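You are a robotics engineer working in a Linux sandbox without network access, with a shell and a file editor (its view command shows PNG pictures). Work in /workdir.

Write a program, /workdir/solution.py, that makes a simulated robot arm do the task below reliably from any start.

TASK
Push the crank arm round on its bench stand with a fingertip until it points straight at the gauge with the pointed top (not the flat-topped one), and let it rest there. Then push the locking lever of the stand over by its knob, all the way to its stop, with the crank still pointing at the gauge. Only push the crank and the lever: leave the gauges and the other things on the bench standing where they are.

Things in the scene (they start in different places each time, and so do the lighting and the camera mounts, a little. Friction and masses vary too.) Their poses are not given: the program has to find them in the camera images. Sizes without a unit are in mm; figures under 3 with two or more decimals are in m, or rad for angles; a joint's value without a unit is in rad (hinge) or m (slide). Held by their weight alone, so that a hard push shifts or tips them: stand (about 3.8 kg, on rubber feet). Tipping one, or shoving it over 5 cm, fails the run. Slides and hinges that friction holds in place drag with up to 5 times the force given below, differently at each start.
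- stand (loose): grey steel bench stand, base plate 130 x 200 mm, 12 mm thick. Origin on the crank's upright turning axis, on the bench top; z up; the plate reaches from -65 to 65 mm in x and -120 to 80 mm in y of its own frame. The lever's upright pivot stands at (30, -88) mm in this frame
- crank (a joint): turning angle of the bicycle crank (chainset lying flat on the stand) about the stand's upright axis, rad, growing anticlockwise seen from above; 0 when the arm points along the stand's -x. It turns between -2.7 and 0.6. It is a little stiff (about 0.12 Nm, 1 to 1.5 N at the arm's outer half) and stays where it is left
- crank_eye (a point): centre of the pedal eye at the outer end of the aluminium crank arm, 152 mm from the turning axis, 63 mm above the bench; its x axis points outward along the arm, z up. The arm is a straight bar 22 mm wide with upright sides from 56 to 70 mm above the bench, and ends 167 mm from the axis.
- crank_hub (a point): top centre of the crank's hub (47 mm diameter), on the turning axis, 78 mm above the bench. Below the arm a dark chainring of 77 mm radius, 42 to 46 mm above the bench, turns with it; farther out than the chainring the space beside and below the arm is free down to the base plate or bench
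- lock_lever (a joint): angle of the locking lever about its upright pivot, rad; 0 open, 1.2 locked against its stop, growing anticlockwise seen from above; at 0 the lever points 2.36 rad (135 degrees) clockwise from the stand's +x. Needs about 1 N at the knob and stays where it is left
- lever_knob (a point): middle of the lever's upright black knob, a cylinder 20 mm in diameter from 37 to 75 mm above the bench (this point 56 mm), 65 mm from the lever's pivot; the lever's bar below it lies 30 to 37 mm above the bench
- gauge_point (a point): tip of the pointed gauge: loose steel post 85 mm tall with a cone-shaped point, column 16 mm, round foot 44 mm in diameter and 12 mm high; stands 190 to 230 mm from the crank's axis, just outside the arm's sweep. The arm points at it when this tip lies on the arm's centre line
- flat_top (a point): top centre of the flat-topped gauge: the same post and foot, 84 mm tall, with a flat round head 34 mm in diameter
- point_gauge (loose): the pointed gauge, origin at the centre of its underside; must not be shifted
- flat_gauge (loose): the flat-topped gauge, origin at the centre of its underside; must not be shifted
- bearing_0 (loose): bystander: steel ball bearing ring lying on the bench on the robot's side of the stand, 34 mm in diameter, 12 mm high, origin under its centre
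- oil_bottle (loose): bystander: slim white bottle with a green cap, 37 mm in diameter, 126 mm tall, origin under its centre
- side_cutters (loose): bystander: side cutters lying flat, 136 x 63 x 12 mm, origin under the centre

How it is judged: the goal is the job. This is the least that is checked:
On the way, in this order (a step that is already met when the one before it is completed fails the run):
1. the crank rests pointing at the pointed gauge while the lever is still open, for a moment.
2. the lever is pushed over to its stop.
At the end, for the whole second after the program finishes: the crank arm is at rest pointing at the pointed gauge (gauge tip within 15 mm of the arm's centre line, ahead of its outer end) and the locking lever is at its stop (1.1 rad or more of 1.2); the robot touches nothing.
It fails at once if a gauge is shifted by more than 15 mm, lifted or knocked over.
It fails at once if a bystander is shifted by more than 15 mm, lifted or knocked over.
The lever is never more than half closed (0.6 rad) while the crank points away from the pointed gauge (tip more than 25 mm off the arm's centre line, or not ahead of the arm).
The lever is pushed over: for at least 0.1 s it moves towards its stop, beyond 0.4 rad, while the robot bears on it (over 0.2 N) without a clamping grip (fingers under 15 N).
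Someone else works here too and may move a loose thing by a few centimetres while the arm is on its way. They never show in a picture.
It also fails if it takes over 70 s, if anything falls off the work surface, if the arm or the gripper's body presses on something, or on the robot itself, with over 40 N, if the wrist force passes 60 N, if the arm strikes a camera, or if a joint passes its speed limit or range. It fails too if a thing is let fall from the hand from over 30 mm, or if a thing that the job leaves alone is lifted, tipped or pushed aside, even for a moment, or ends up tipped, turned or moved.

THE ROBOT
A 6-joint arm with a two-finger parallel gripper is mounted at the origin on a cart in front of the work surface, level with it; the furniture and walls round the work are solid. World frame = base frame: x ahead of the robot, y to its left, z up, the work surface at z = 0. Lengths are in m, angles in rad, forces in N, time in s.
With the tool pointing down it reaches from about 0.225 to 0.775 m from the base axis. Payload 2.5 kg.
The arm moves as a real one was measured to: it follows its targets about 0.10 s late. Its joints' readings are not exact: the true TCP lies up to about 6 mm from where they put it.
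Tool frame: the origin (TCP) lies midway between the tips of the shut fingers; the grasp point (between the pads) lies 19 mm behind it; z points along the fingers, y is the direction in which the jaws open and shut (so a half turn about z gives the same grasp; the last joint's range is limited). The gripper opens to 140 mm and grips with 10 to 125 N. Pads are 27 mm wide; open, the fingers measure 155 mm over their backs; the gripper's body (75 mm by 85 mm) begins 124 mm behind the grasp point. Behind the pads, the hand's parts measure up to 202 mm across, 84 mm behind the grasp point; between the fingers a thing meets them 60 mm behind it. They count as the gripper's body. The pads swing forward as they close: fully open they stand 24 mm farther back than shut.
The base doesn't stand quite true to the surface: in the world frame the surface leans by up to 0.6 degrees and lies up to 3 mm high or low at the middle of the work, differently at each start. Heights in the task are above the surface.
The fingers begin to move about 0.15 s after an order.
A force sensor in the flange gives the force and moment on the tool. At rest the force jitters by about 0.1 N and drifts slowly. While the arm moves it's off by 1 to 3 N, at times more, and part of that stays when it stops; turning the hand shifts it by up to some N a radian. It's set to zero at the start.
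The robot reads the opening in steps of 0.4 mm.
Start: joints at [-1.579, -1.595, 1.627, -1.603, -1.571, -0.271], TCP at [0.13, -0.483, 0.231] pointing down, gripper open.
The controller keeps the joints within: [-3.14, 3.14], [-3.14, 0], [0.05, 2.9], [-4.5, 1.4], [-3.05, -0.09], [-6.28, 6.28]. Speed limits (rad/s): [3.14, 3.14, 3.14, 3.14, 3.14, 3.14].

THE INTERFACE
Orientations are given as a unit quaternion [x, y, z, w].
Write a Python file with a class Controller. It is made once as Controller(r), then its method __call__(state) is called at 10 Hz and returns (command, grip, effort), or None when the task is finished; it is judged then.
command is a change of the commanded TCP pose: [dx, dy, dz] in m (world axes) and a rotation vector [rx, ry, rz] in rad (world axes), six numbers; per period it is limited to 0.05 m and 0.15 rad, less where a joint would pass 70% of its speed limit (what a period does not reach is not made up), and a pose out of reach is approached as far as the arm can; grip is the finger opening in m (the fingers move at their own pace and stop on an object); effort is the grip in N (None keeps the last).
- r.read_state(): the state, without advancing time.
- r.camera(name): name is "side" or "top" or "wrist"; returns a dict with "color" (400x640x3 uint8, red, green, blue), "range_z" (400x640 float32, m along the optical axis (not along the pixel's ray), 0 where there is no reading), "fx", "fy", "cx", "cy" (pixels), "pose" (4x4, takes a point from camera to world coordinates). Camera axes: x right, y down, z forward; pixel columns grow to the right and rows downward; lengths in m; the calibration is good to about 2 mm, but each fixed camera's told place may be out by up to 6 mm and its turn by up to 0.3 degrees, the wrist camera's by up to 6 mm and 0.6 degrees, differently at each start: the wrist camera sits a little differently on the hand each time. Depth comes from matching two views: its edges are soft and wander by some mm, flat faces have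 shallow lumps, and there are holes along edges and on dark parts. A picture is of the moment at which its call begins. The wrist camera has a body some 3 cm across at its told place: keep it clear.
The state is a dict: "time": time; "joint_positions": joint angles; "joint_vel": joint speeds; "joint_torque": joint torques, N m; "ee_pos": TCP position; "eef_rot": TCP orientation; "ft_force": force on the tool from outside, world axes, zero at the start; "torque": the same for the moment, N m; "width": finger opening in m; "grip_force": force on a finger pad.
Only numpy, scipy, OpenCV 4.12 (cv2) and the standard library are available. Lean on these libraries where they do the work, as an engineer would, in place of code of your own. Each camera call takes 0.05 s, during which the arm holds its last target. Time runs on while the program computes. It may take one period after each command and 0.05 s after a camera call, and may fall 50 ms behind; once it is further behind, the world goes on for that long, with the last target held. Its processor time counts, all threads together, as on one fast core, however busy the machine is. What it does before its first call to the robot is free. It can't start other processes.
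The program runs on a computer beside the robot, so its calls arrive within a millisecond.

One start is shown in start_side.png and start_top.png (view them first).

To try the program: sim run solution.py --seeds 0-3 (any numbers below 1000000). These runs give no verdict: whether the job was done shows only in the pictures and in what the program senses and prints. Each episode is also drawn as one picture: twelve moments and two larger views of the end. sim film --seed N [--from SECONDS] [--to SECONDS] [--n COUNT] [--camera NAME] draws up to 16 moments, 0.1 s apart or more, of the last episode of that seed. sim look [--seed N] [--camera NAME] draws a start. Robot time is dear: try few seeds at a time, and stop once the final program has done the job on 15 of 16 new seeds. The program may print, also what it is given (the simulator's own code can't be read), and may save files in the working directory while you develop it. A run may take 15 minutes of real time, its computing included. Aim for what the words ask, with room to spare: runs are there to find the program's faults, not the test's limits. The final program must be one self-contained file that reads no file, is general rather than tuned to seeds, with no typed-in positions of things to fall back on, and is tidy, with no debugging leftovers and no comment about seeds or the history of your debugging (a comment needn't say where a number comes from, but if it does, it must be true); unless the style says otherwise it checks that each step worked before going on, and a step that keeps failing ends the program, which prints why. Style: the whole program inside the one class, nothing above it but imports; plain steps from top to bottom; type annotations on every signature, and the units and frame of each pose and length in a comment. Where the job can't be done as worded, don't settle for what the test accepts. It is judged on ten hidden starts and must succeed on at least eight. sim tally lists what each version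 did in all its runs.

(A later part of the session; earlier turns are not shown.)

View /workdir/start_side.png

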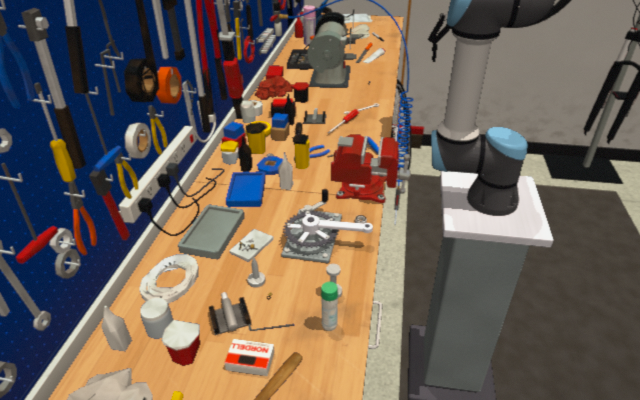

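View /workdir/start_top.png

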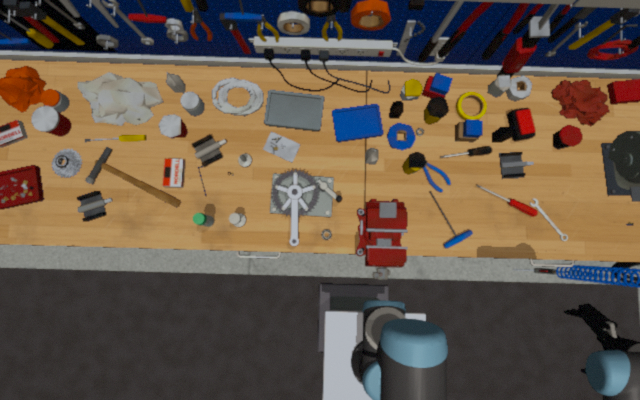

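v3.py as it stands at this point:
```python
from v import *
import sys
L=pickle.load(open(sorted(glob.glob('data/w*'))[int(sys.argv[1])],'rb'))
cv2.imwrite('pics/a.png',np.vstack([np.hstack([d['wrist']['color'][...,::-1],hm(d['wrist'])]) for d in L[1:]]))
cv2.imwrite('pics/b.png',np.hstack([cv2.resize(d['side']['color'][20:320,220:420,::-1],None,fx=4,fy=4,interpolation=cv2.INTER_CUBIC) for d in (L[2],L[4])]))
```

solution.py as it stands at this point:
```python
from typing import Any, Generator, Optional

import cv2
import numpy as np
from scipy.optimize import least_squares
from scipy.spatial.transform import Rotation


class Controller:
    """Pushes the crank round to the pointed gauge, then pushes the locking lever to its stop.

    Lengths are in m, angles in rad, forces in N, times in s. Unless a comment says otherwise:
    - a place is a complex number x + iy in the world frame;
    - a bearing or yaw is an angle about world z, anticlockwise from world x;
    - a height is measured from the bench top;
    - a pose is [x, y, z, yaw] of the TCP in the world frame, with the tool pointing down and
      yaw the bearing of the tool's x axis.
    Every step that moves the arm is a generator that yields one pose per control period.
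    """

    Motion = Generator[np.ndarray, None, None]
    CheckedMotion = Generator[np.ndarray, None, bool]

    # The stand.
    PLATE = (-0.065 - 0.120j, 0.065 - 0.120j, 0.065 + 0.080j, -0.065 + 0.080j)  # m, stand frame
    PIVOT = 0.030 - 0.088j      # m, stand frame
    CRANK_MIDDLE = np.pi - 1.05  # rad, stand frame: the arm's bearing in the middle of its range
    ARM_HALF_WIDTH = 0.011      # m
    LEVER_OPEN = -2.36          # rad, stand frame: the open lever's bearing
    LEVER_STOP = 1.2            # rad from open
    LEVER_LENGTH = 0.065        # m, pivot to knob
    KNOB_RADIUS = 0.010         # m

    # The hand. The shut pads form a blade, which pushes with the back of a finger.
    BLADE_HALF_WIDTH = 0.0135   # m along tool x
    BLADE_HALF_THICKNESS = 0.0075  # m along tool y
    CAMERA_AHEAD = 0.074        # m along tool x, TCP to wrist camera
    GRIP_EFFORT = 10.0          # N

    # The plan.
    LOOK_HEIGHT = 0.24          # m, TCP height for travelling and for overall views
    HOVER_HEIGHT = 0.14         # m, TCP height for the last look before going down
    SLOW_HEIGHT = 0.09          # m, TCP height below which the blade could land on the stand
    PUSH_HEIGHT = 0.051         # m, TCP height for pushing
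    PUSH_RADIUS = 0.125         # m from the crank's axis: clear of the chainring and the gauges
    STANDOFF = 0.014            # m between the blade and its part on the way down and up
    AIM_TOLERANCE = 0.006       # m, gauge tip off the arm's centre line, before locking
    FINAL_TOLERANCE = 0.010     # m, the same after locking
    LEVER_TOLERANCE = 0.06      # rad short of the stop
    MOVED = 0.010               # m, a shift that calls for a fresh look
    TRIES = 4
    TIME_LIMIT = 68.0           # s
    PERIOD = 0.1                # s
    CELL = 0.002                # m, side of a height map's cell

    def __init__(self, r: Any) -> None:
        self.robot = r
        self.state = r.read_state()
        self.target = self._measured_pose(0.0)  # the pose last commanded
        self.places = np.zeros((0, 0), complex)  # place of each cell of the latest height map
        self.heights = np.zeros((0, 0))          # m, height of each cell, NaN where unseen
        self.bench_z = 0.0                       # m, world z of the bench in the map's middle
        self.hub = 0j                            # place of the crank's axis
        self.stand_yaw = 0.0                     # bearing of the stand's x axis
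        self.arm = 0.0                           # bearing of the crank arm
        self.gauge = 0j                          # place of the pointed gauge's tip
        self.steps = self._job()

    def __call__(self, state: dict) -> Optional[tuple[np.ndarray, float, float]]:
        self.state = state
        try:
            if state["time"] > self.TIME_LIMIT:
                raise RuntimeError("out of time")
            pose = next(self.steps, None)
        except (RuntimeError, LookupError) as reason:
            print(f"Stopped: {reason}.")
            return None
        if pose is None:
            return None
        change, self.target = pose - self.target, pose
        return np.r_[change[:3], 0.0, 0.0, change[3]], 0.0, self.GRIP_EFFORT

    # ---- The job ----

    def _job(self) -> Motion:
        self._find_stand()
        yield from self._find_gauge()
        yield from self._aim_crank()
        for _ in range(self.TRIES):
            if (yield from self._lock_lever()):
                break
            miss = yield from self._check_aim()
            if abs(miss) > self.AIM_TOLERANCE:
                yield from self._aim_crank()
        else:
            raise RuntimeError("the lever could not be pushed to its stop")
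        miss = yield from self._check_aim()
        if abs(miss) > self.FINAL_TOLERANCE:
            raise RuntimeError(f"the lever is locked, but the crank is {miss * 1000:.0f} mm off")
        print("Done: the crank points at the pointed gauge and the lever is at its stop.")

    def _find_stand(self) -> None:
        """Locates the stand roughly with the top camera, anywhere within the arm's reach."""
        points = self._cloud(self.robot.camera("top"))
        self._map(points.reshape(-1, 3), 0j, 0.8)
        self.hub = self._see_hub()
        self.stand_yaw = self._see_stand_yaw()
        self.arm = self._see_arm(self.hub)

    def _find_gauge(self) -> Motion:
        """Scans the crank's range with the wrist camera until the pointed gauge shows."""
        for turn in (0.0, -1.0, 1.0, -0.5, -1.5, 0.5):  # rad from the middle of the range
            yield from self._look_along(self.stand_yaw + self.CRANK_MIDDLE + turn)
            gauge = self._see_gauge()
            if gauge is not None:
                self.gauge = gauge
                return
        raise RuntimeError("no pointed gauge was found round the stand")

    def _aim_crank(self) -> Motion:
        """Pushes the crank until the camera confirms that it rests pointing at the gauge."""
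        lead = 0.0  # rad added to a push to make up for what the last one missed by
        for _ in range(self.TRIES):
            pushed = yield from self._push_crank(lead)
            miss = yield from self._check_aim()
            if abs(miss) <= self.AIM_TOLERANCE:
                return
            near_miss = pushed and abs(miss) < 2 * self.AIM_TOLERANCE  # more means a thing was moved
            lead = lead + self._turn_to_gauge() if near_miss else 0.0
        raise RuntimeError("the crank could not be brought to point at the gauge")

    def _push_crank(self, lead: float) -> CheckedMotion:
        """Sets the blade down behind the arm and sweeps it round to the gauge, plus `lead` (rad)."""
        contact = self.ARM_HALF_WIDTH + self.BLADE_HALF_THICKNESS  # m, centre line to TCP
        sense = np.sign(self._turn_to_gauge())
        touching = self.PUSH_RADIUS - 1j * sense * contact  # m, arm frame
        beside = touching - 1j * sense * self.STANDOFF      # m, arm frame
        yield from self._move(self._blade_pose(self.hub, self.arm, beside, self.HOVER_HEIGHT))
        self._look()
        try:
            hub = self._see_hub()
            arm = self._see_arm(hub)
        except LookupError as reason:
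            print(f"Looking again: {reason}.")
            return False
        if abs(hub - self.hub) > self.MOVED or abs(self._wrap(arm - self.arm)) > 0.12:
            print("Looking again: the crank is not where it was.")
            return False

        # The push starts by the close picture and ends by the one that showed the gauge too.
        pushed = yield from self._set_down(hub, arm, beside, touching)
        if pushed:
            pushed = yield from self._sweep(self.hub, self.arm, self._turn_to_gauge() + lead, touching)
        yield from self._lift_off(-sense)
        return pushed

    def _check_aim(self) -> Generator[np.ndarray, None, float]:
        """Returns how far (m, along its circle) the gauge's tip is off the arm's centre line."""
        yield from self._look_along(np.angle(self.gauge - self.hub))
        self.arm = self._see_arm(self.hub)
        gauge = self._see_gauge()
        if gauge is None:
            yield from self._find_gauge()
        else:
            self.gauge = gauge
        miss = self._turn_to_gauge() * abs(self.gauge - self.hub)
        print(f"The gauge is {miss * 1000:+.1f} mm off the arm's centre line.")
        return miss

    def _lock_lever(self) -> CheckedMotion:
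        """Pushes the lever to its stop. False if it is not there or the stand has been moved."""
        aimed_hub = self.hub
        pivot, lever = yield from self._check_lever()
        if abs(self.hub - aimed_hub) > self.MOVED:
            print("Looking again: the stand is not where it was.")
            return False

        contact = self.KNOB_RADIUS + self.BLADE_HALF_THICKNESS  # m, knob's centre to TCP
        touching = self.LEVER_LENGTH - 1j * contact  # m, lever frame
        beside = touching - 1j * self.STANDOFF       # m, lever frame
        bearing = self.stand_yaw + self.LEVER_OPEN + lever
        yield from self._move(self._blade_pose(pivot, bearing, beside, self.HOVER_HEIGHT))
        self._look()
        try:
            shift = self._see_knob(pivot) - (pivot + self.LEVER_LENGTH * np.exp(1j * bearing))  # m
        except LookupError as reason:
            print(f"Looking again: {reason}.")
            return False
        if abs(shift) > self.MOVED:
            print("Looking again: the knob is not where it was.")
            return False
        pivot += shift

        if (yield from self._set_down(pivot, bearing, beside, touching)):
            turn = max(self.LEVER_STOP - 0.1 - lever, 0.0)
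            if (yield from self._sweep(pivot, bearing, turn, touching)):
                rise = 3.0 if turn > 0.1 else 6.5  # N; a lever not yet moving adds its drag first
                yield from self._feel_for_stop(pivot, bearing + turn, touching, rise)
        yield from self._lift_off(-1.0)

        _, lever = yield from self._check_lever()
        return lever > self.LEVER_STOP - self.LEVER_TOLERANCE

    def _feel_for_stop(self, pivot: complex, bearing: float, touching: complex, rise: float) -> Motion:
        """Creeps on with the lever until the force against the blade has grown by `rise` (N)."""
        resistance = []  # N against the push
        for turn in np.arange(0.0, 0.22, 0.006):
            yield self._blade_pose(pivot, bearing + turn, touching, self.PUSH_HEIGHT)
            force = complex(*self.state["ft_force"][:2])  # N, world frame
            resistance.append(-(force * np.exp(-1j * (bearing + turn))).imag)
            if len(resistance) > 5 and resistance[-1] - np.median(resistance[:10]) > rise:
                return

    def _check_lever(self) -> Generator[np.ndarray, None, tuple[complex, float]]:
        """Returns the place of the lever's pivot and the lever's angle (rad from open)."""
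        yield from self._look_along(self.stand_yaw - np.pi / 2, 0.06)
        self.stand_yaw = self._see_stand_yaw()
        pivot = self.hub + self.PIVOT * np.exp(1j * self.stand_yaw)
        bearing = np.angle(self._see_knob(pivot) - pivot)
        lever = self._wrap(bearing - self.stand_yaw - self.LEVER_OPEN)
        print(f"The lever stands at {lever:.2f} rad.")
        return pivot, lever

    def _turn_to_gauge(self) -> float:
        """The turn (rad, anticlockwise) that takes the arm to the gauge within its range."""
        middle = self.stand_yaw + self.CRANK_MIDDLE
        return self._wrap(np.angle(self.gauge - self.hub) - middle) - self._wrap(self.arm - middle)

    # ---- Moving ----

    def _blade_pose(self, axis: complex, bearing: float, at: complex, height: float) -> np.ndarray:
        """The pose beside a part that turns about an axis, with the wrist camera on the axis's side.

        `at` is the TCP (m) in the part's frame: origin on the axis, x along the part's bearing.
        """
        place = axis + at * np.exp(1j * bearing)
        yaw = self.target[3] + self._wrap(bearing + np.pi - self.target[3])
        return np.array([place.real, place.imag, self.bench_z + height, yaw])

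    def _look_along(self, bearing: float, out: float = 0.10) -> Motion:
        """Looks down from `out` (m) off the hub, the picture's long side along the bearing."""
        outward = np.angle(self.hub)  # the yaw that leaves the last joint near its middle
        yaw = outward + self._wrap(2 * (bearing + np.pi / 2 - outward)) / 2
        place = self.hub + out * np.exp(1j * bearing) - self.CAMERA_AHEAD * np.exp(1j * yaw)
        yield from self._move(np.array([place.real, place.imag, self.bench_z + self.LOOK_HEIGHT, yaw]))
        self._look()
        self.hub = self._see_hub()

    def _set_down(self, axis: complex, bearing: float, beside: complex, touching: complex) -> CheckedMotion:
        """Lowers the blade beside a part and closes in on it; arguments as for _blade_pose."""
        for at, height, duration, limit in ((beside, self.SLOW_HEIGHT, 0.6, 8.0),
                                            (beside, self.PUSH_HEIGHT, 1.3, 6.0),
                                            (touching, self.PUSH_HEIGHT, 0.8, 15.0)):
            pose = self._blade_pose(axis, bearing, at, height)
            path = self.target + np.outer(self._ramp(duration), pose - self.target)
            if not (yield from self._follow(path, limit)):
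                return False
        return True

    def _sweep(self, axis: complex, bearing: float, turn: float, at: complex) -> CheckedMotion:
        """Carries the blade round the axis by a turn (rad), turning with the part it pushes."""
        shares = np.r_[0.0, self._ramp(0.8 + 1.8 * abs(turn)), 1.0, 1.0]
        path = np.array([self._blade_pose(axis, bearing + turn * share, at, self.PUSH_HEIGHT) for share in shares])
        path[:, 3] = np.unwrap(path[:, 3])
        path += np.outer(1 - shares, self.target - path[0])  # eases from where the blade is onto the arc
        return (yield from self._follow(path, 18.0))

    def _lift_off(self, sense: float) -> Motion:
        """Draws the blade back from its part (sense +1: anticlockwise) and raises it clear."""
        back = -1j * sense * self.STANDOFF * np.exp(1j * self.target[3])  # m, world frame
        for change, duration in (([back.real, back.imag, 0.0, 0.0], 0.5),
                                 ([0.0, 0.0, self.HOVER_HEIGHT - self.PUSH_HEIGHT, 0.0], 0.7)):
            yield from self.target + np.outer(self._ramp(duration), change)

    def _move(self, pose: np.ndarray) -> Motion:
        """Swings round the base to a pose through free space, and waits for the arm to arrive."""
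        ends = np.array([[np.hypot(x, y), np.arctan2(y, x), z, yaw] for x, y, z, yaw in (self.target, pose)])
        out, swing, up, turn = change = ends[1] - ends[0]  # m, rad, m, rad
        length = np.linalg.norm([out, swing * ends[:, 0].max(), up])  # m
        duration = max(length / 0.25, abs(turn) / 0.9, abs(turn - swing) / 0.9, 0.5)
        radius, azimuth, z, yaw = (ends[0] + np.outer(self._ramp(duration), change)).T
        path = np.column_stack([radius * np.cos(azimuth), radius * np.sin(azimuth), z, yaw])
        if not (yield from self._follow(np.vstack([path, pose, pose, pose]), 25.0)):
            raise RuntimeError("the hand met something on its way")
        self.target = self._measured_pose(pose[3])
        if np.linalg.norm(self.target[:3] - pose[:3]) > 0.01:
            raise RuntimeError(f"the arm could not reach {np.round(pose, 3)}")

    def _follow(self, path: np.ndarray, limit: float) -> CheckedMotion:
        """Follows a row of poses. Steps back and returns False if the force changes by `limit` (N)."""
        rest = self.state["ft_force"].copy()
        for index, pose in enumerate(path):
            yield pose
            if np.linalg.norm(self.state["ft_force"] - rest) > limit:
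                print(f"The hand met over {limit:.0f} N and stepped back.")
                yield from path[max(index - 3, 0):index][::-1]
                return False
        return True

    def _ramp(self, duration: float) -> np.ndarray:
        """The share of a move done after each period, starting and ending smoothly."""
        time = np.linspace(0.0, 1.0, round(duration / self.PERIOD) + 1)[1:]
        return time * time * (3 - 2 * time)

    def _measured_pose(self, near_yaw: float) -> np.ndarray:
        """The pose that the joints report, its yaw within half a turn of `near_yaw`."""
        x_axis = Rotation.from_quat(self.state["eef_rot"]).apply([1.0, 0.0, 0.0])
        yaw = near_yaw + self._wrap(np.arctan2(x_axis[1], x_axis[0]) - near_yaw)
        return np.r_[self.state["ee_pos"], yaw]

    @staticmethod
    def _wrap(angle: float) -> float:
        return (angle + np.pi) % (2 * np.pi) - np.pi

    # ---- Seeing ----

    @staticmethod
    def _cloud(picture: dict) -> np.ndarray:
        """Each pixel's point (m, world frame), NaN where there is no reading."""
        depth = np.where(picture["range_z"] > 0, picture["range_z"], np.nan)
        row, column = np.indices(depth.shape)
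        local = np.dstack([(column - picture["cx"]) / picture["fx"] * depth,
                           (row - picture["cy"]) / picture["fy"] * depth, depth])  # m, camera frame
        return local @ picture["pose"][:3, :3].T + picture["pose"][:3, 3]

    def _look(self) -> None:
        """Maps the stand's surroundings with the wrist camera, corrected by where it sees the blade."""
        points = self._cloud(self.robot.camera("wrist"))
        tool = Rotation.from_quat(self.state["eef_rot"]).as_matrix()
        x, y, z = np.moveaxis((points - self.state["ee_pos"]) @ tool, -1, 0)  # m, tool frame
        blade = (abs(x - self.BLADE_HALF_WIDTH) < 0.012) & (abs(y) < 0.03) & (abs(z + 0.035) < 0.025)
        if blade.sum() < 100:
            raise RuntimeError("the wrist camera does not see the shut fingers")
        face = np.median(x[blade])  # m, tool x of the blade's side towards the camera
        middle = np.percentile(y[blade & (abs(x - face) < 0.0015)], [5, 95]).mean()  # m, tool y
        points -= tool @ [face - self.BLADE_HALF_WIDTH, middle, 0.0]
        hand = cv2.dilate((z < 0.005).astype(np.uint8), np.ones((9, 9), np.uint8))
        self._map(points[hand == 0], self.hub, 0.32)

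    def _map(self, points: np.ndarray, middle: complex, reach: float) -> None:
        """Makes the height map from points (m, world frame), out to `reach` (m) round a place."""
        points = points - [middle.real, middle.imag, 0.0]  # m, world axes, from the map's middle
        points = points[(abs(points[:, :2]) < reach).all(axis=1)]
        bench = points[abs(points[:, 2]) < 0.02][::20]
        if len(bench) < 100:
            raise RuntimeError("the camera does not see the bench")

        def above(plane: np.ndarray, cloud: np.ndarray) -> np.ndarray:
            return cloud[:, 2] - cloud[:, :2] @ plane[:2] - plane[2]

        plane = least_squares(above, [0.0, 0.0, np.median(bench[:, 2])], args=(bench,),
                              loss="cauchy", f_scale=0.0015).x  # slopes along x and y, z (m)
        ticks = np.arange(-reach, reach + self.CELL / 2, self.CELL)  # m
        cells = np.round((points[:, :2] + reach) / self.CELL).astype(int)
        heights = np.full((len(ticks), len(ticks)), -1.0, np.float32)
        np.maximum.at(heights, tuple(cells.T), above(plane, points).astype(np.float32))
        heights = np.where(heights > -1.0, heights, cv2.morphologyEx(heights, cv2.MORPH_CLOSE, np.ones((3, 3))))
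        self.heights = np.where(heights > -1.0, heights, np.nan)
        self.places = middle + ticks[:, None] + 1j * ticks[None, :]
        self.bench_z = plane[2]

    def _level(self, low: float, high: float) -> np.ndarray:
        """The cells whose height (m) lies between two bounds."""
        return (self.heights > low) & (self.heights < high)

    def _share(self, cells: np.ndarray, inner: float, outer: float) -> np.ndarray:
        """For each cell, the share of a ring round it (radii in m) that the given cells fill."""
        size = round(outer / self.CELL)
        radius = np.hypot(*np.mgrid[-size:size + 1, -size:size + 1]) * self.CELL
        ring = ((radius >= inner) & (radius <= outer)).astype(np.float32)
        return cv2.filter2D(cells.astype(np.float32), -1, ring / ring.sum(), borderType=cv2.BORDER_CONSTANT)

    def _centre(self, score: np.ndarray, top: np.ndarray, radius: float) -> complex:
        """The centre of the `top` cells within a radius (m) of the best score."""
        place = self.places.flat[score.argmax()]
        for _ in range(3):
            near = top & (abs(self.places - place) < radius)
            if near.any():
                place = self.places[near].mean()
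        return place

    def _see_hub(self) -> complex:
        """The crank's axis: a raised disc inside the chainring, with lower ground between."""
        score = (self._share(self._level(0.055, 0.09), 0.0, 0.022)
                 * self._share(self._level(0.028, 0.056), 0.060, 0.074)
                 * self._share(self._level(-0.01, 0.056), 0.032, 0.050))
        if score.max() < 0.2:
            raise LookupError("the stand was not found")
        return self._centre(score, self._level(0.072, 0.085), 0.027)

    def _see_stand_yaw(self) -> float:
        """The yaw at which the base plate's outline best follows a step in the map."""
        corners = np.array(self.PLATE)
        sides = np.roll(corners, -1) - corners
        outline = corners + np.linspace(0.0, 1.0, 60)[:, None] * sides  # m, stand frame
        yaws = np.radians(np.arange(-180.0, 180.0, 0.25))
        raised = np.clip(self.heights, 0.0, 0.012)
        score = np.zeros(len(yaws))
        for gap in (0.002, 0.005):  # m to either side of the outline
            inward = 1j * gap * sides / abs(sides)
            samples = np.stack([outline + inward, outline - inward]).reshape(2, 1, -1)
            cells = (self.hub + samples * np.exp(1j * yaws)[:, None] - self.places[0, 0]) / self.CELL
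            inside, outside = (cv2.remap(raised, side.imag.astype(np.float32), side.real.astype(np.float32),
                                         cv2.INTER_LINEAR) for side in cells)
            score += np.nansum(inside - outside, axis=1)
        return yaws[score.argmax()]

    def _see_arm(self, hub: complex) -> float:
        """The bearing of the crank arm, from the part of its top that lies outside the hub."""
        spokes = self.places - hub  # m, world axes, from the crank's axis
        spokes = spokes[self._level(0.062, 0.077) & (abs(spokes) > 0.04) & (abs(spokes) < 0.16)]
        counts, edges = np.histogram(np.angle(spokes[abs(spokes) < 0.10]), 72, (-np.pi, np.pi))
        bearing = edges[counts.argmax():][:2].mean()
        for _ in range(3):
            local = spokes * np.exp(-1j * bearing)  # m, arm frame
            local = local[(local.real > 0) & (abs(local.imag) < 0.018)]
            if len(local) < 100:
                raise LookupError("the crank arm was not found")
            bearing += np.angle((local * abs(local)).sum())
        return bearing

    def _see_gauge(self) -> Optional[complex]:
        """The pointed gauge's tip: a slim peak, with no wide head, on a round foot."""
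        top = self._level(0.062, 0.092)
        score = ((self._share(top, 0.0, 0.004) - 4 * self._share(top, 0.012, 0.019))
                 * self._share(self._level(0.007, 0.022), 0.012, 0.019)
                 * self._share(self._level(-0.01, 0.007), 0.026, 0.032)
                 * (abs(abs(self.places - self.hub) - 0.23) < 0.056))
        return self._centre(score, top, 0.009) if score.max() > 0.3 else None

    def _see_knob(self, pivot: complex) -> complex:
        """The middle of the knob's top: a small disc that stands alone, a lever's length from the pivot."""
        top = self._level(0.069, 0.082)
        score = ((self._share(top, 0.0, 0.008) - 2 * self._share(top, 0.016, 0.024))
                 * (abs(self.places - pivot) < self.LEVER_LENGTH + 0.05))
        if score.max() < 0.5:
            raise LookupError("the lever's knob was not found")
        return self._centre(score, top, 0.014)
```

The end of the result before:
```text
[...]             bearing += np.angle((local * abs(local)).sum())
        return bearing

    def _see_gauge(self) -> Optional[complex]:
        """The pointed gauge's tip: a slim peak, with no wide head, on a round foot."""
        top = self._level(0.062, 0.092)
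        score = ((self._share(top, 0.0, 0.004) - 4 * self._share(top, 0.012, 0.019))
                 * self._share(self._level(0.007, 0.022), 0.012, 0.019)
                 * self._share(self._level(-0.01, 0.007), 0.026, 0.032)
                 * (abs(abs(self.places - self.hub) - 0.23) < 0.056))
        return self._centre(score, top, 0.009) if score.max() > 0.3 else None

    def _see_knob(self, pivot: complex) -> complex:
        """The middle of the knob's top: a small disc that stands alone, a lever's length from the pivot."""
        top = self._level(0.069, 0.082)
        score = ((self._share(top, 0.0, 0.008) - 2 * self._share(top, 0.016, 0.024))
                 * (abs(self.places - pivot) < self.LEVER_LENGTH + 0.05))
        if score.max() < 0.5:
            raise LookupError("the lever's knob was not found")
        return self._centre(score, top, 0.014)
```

```bash
cd /workdir; cat > off2.py <<'E'
import pickle,glob,numpy as np
from solution import Controller
class R:
    def read_state(s): return s.d['st']
    def camera(s,n): return s.d[n]
r=R()
for fn in sorted(glob.glob('data/cap*')+glob.glob('data/w*')):
    d=pickle.load(open(fn,'rb'));r.d=d[0] if isinstance(d,list) else d;c=Controller(r);c._find_stand()
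    l=(c.places-c.hub)*np.exp(-1j*c.arm);m=(l.real>.04)&(l.real<.16)&(abs(l.imag)<.018)
    sp=c.places-c.hub;k=c._level(.062,.077)&(abs(sp)>.04)&(abs(sp)<.1)
    print((m&c._level(.062,.077)).sum(),np.nanpercentile(c.heights[m&(abs(l.imag)<.005)],[10,50,90]).round(4),(k&m).sum(),(k&~m).sum())
E
python3 off2.py
python3 - <<'E'
s=open('solution.py').read()
def rep(a,b):
    global s
    assert s.count(a)==1,a
    s=s.replace(a,b)
rep('''        for at, height, duration, limit in ((beside, self.SLOW_HEIGHT, 0.6, 8.0),
                                            (beside, self.PUSH_HEIGHT, 1.3, 6.0),
                                            (touching, self.PUSH_HEIGHT, 0.8, 15.0)):
''','''        stages = ((beside, self.SLOW_HEIGHT, 0.6, 8.0),  # m in the part's frame, m, s, N
                  (beside, self.PUSH_HEIGHT, 1.3, 6.0),
                  (touching, self.PUSH_HEIGHT, 0.8, 15.0))
        for at, height, duration, limit in stages:
''')
rep('''        path = np.array([self._blade_pose(axis, bearing + turn * share, at, self.PUSH_HEIGHT) for share in shares])
''','''        path = np.array([self._blade_pose(axis, bearing + turn * share, at, self.PUSH_HEIGHT)
                         for share in shares])
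''')
rep('''        heights = np.where(heights > -1.0, heights, cv2.morphologyEx(heights, cv2.MORPH_CLOSE, np.ones((3, 3))))
''','''        filled = cv2.morphologyEx(heights, cv2.MORPH_CLOSE, np.ones((3, 3), np.uint8))
        heights = np.where(heights > -1.0, heights, filled)
''')
rep('''        for change, duration in (([back.real, back.imag, 0.0, 0.0], 0.5),
                                 ([0.0, 0.0, self.HOVER_HEIGHT - self.PUSH_HEIGHT, 0.0], 0.7)):
            yield from self.target + np.outer(self._ramp(duration), change)
''','''        up = self.HOVER_HEIGHT - self.PUSH_HEIGHT  # m along world z
        yield from self.target + np.outer(self._ramp(0.5), [back.real, back.imag, 0.0, 0.0])
        yield from self.target + np.outer(self._ramp(0.7), [0.0, 0.0, up, 0.0])
''')
rep('''        """Draws the blade back from its part (sense +1: anticlockwise) and raises it clear."""''','''        """Draws the blade back from its part (sense +1: anticlockwise about the axis) and raises it."""''')
rep("for turn in np.arange(0.0, 0.22, 0.006):","for turn in np.arange(0.0, 0.22, 0.006):  # rad")
rep("turn = max(self.LEVER_STOP - 0.1 - lever, 0.0)","turn = max(self.LEVER_STOP - 0.1 - lever, 0.0)  # rad, to just short of the stop")
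rep("    # ---- Seeing ----\n","    # ---- Seeing: heights are m above the bench, radii are m in the bench's plane ----\n")
rep("(abs(abs(self.places - self.hub) - 0.23) < 0.056))","(abs(abs(self.places - self.hub) - 0.23) < 0.056))  # outside the arm's sweep")
rep("abs(turn - swing) / 0.9, 0.5)","abs(turn - swing) / 0.9, 0.5)  # s")
open('solution.py','w').write(s)
E
python3 off2.py | head -2
```

```text
444 [0.0647 0.0702 0.0736] 229 1
361 [0.0607 0.0681 0.0717] 203 0
391 [0.0613 0.068  0.0718] 221 1
353 [0.0612 0.0664 0.0703] 188 1
348 [0.0614 0.068  0.0715] 169 0
326 [0.0584 0.0657 0.0703] 169 0
354 [0.0622 0.0667 0.0707] 166 1
372 [0.0617 0.0679 0.0709] 183 0
358 [0.0613 0.0673 0.0718] 172 1
444 [0.0647 0.0702 0.0736] 229 1
361 [0.0607 0.0681 0.0717] 203 0
```

```bash
cd /workdir; sim run solution.py --seeds 100-107 | grep -v drawn
```

```text
seed 100: ran (35.38 s, 0.12 s of it while the program computed)
  peaks (forces smoothed over 0.04 s; joint_speed as a share of its limit): {'wrist_N': 8.31, 'joint_speed': 0.45}
  printed:
    The gauge is -2.1 mm off the arm's centre line.
    The lever stands at 0.25 rad.
    The lever stands at 1.22 rad.
    The gauge is -1.3 mm off the arm's centre line.
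    Done: the crank points at the pointed gauge and the lever is at its stop.
seed 101: ran (30.47 s, 0.17 s of it while the program computed)
  peaks (forces smoothed over 0.04 s; joint_speed as a share of its limit): {'wrist_N': 8.79, 'joint_speed': 0.43}
  printed:
    The gauge is -3.4 mm off the arm's centre line.
    The lever stands at 0.02 rad.
    The lever stands at 1.20 rad.
    The gauge is -3.4 mm off the arm's centre line.
    Done: the crank points at the pointed gauge and the lever is at its stop.
seed 102: ran (30.65 s, 0.15 s of it while the program computed)
  peaks (forces smoothed over 0.04 s; joint_speed as a share of its limit): {'wrist_N': 10.38, 'joint_speed': 0.43}
  printed:
    The gauge is -1.2 mm off the arm's centre line.
    The lever stands at 0.11 rad.
    The lever stands at 1.19 rad.
    The gauge is -1.1 mm off the arm's centre line.
    Done: the crank points at the pointed gauge and the lever is at its stop.
seed 103: ran (35.38 s, 0.13 s of it while the program computed)
  peaks (forces smoothed over 0.04 s; joint_speed as a share of its limit): {'wrist_N': 10.47, 'joint_speed': 0.47}
  printed:
    The gauge is -4.8 mm off the arm's centre line.
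    The lever stands at 0.13 rad.
    The lever stands at 1.20 rad.
    The gauge is -5.1 mm off the arm's centre line.
    Done: the crank points at the pointed gauge and the lever is at its stop.
seed 104: ran (31.17 s, 0.17 s of it while the program computed)
  peaks (forces smoothed over 0.04 s; joint_speed as a share of its limit): {'wrist_N': 8.13, 'joint_speed': 0.42}
  printed:
    The gauge is -2.9 mm off the arm's centre line.
    The lever stands at 0.14 rad.
    The lever stands at 1.22 rad.
    The gauge is -2.5 mm off the arm's centre line.
    Done: the crank points at the pointed gauge and the lever is at its stop.
seed 105: ran (33.62 s, 0.17 s of it while the program computed)
  peaks (forces smoothed over 0.04 s; joint_speed as a share of its limit): {'wrist_N': 6.93, 'joint_speed': 0.45}
  printed:
    The gauge is -2.8 mm off the arm's centre line.
    The lever stands at 0.04 rad.
    The lever stands at 1.23 rad.
    The gauge is -2.4 mm off the arm's centre line.
    Done: the crank points at the pointed gauge and the lever is at its stop.
seed 106: ran (34.06 s, 0.21 s of it while the program computed)
  peaks (forces smoothed over 0.04 s; joint_speed as a share of its limit): {'wrist_N': 7.69, 'joint_speed': 0.46}
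  printed:
    The gauge is -1.8 mm off the arm's centre line.
    The lever stands at 0.31 rad.
    The lever stands at 1.21 rad.
    The gauge is -1.7 mm off the arm's centre line.
    Done: the crank points at the pointed gauge and the lever is at its stop.
seed 107: ran (34.66 s, 0.21 s of it while the program computed)
  peaks (forces smoothed over 0.04 s; joint_speed as a share of its limit): {'wrist_N': 5.93, 'joint_speed': 0.47}
  printed:
    The gauge is -2.4 mm off the arm's centre line.
    The lever stands at 0.14 rad.
    The lever stands at 1.22 rad.
    The gauge is -3.1 mm off the arm's centre line.
    Done: the crank points at the pointed gauge and the lever is at its stop.
8 run
```

```bash
cd /workdir; sim run solution.py --seeds 108-115 | grep -v drawn; ls pics; python3 - <<'E'
import cv2,glob,numpy as np
T=[]
for s in range(100,116):
    im=cv2.imread(glob.glob(f'pics/film_*_{s}.png')[-1])
    t=cv2.resize(im[675:,:600],(450,338),interpolation=cv2.INTER_AREA);cv2.putText(t,str(s),(5,330),0,.7,(0,255,255),2);T.append(t)
cv2.imwrite('pics/a.png',np.vstack([np.hstack(T[i:i+4]) for i in range(0,16,4)]))
T=[]
for s in range(100,116):
    im=cv2.imread(glob.glob(f'pics/film_*_{s}.png')[-1])
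    a=cv2.cvtColor(im[:225,:300],6)[90:215,70:200];b=cv2.cvtColor(im[450:675,900:1200],6)[90:215,70:200]
    T.append(cv2.resize(np.dstack([b,b,a]),None,fx=3,fy=3,interpolation=cv2.INTER_CUBIC))
cv2.imwrite('pics/b.png',np.vstack([np.hstack(T[i:i+4]) for i in range(0,16,4)]))
E
```

View /workdir/pics/a.png

View /workdir/pics/b.png

```text
seed 108: ran (30.57 s, 0.07 s of it while the program computed)
  peaks (forces smoothed over 0.04 s; joint_speed as a share of its limit): {'wrist_N': 9.7, 'joint_speed': 0.43}
  printed:
    The gauge is +0.1 mm off the arm's centre line.
    The lever stands at 0.10 rad.
    The lever stands at 1.20 rad.
    The gauge is -0.2 mm off the arm's centre line.
    Done: the crank points at the pointed gauge and the lever is at its stop.
seed 109: ran (35.05 s, 0.1 s of it while the program computed)
  peaks (forces smoothed over 0.04 s; joint_speed as a share of its limit): {'wrist_N': 9.41, 'joint_speed': 0.46}
  printed:
    The gauge is -1.1 mm off the arm's centre line.
    The lever stands at 0.12 rad.
    The lever stands at 1.22 rad.
    The gauge is -0.4 mm off the arm's centre line.
    Done: the crank points at the pointed gauge and the lever is at its stop.
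seed 110: ran (34.64 s, 0.09 s of it while the program computed)
  peaks (forces smoothed over 0.04 s; joint_speed as a share of its limit): {'wrist_N': 8.16, 'joint_speed': 0.45}
  printed:
    The gauge is -1.2 mm off the arm's centre line.
    The lever stands at 0.01 rad.
    The lever stands at 1.19 rad.
    The gauge is -1.3 mm off the arm's centre line.
    Done: the crank points at the pointed gauge and the lever is at its stop.
seed 111: ran (34.54 s, 0.19 s of it while the program computed)
  peaks (forces smoothed over 0.04 s; joint_speed as a share of its limit): {'wrist_N': 7.58, 'joint_speed': 0.47}
  printed:
    The gauge is -1.5 mm off the arm's centre line.
    The lever stands at 0.06 rad.
    The lever stands at 1.20 rad.
    The gauge is -2.4 mm off the arm's centre line.
    Done: the crank points at the pointed gauge and the lever is at its stop.
seed 112: ran (35.35 s, 0.1 s of it while the program computed)
  peaks (forces smoothed over 0.04 s; joint_speed as a share of its limit): {'wrist_N': 12.63, 'joint_speed': 0.46}
  printed:
    The gauge is -2.6 mm off the arm's centre line.
    The lever stands at 0.29 rad.
    The lever stands at 1.19 rad.
    The gauge is -2.7 mm off the arm's centre line.
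    Done: the crank points at the pointed gauge and the lever is at its stop.
seed 113: ran (30.26 s, 0.06 s of it while the program computed)
  peaks (forces smoothed over 0.04 s; joint_speed as a share of its limit): {'wrist_N': 9.04, 'joint_speed': 0.43}
  printed:
    The gauge is -1.4 mm off the arm's centre line.
    The lever stands at 0.08 rad.
    The lever stands at 1.21 rad.
    The gauge is -2.4 mm off the arm's centre line.
    Done: the crank points at the pointed gauge and the lever is at its stop.
seed 114: ran (29.68 s, 0.08 s of it while the program computed)
  peaks (forces smoothed over 0.04 s; joint_speed as a share of its limit): {'wrist_N': 11.1, 'joint_speed': 0.43}
  printed:
    The gauge is -0.8 mm off the arm's centre line.
    The lever stands at 0.16 rad.
    The lever stands at 1.20 rad.
    The gauge is -1.4 mm off the arm's centre line.
    Done: the crank points at the pointed gauge and the lever is at its stop.
seed 115: ran (30.07 s, 0.17 s of it while the program computed)
  peaks (forces smoothed over 0.04 s; joint_speed as a share of its limit): {'wrist_N': 7.33, 'joint_speed': 0.43}
  printed:
    The gauge is +1.6 mm off the arm's centre line.
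    The lever stands at 0.20 rad.
    The lever stands at 1.21 rad.
    The gauge is +2.5 mm off the arm's centre line.
    Done: the crank points at the pointed gauge and the lever is at its stop.
8 run
a.png
b.png
film_11_0.png
film_11_6.png
film_17_10.png
film_17_11.png
film_17_12.png
film_17_13.png
film_17_14.png
film_17_15.png
film_18_14.png
film_19_15.png
film_20_14.png
film_28_100.png
film_28_101.png
film_28_102.png
film_28_103.png
film_28_104.png
film_28_105.png
film_28_106.png
film_28_107.png
film_36_108.png
film_36_109.png
film_36_110.png
film_36_111.png
film_36_112.png
film_36_113.png
film_36_114.png
film_36_115.png
film_9_6.png
```

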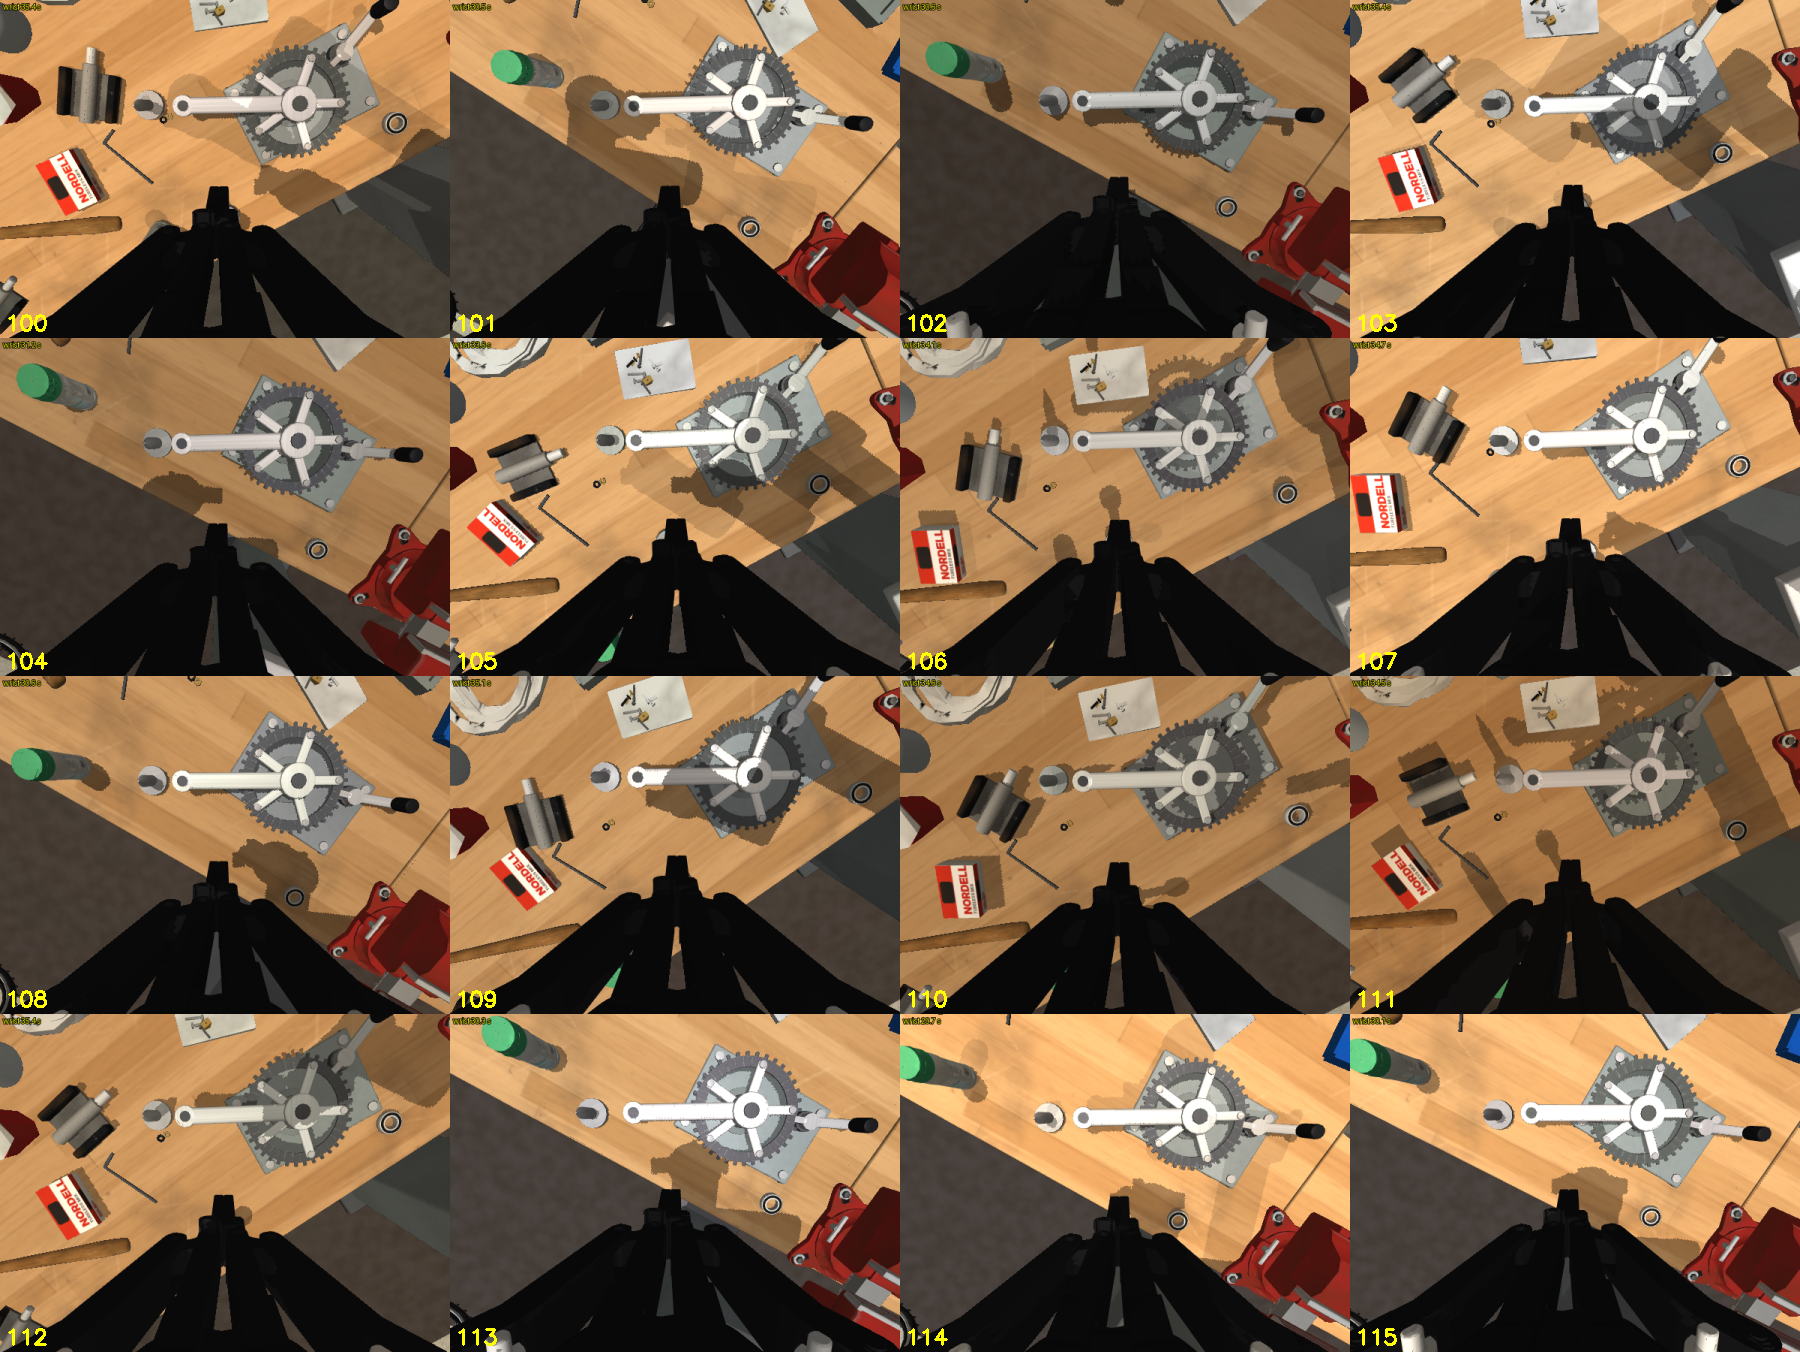

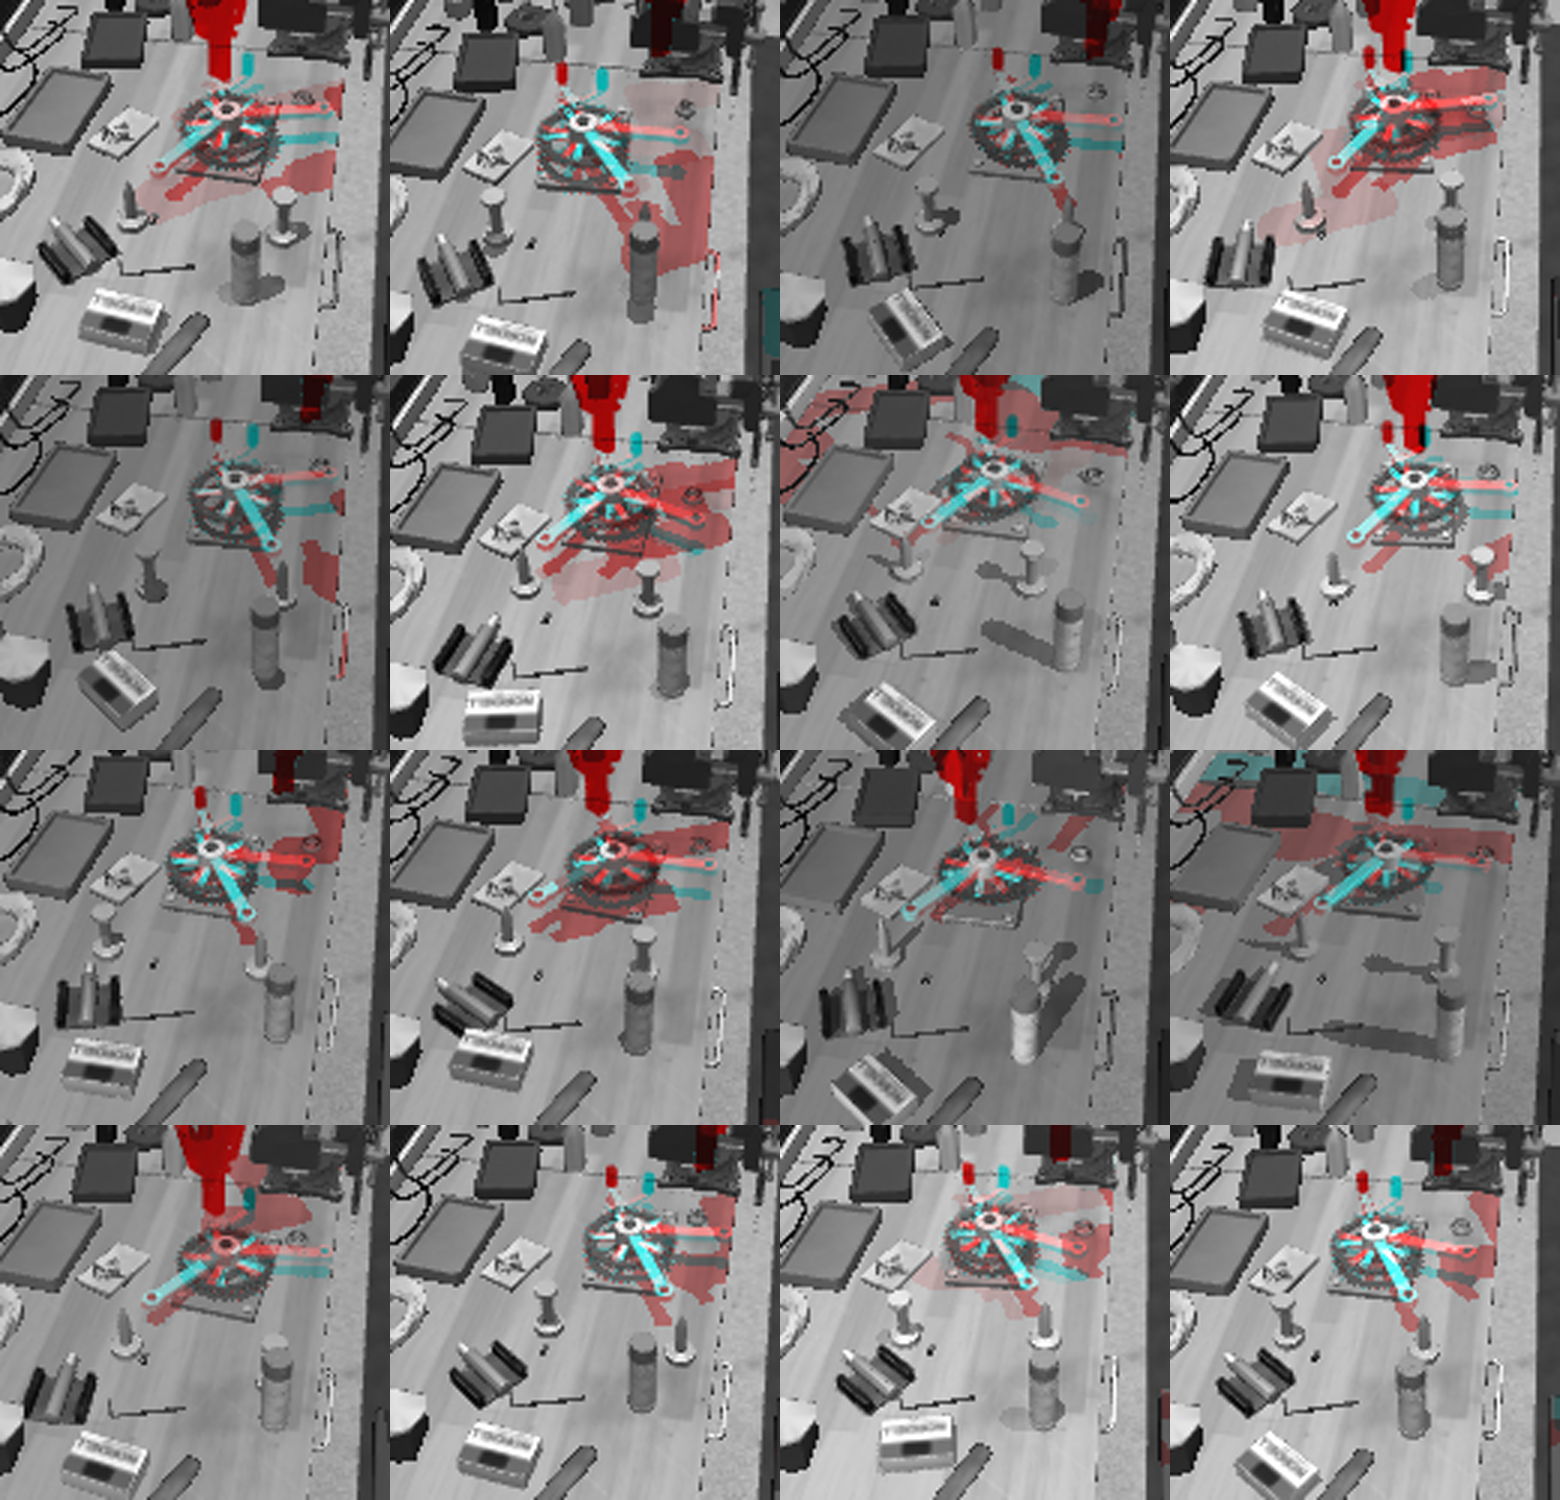

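```bash
cd /workdir; sim tally | tail -25; rm -rf data __pycache__ cap.py cap2.py v.py v2.py v3.py v4.py v5.py off.py off2.py cal.py reg.py df.py fl.py dev.py devtail.py inj.py inj1.py inj2.py; ls
```

```text
version 1, cap.py: 6 runs, on seeds 0-5; peak wrist force 0 N, highest fall 0 mm, largest shift of a thing to be left alone 0 mm
version 2, cap2.py: 3 runs, on seeds 6-8; peak wrist force 1 N, highest fall 0 mm, largest shift of a thing to be left alone 0 mm
version 3, dev.py: 2 runs, on seeds 0,6; peak wrist force 7 N, highest fall 0 mm, largest shift of a thing to be left alone 0 mm
version 4, dev.py: 6 runs, on seeds 10-15; peak wrist force 11 N, highest fall 0 mm, largest shift of a thing to be left alone 0 mm
version 5, inj1.py: 1 runs, on seeds 14; peak wrist force 6 N, highest fall 0 mm, largest shift of a thing to be left alone 0 mm
version 6, inj2.py: 1 runs, on seeds 15; peak wrist force 8 N, highest fall 0 mm, largest shift of a thing to be left alone 0 mm
version 7, inj1.py: 1 runs, on seeds 14; peak wrist force 13 N, highest fall 0 mm, largest shift of a thing to be left alone 0 mm
version 8, solution.py as it stands: 16 runs, on seeds 100-115; peak wrist force 13 N, highest fall 0 mm, largest shift of a thing to be left alone 0 mm
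pics
solution.py
start_side.png
start_top.png
```

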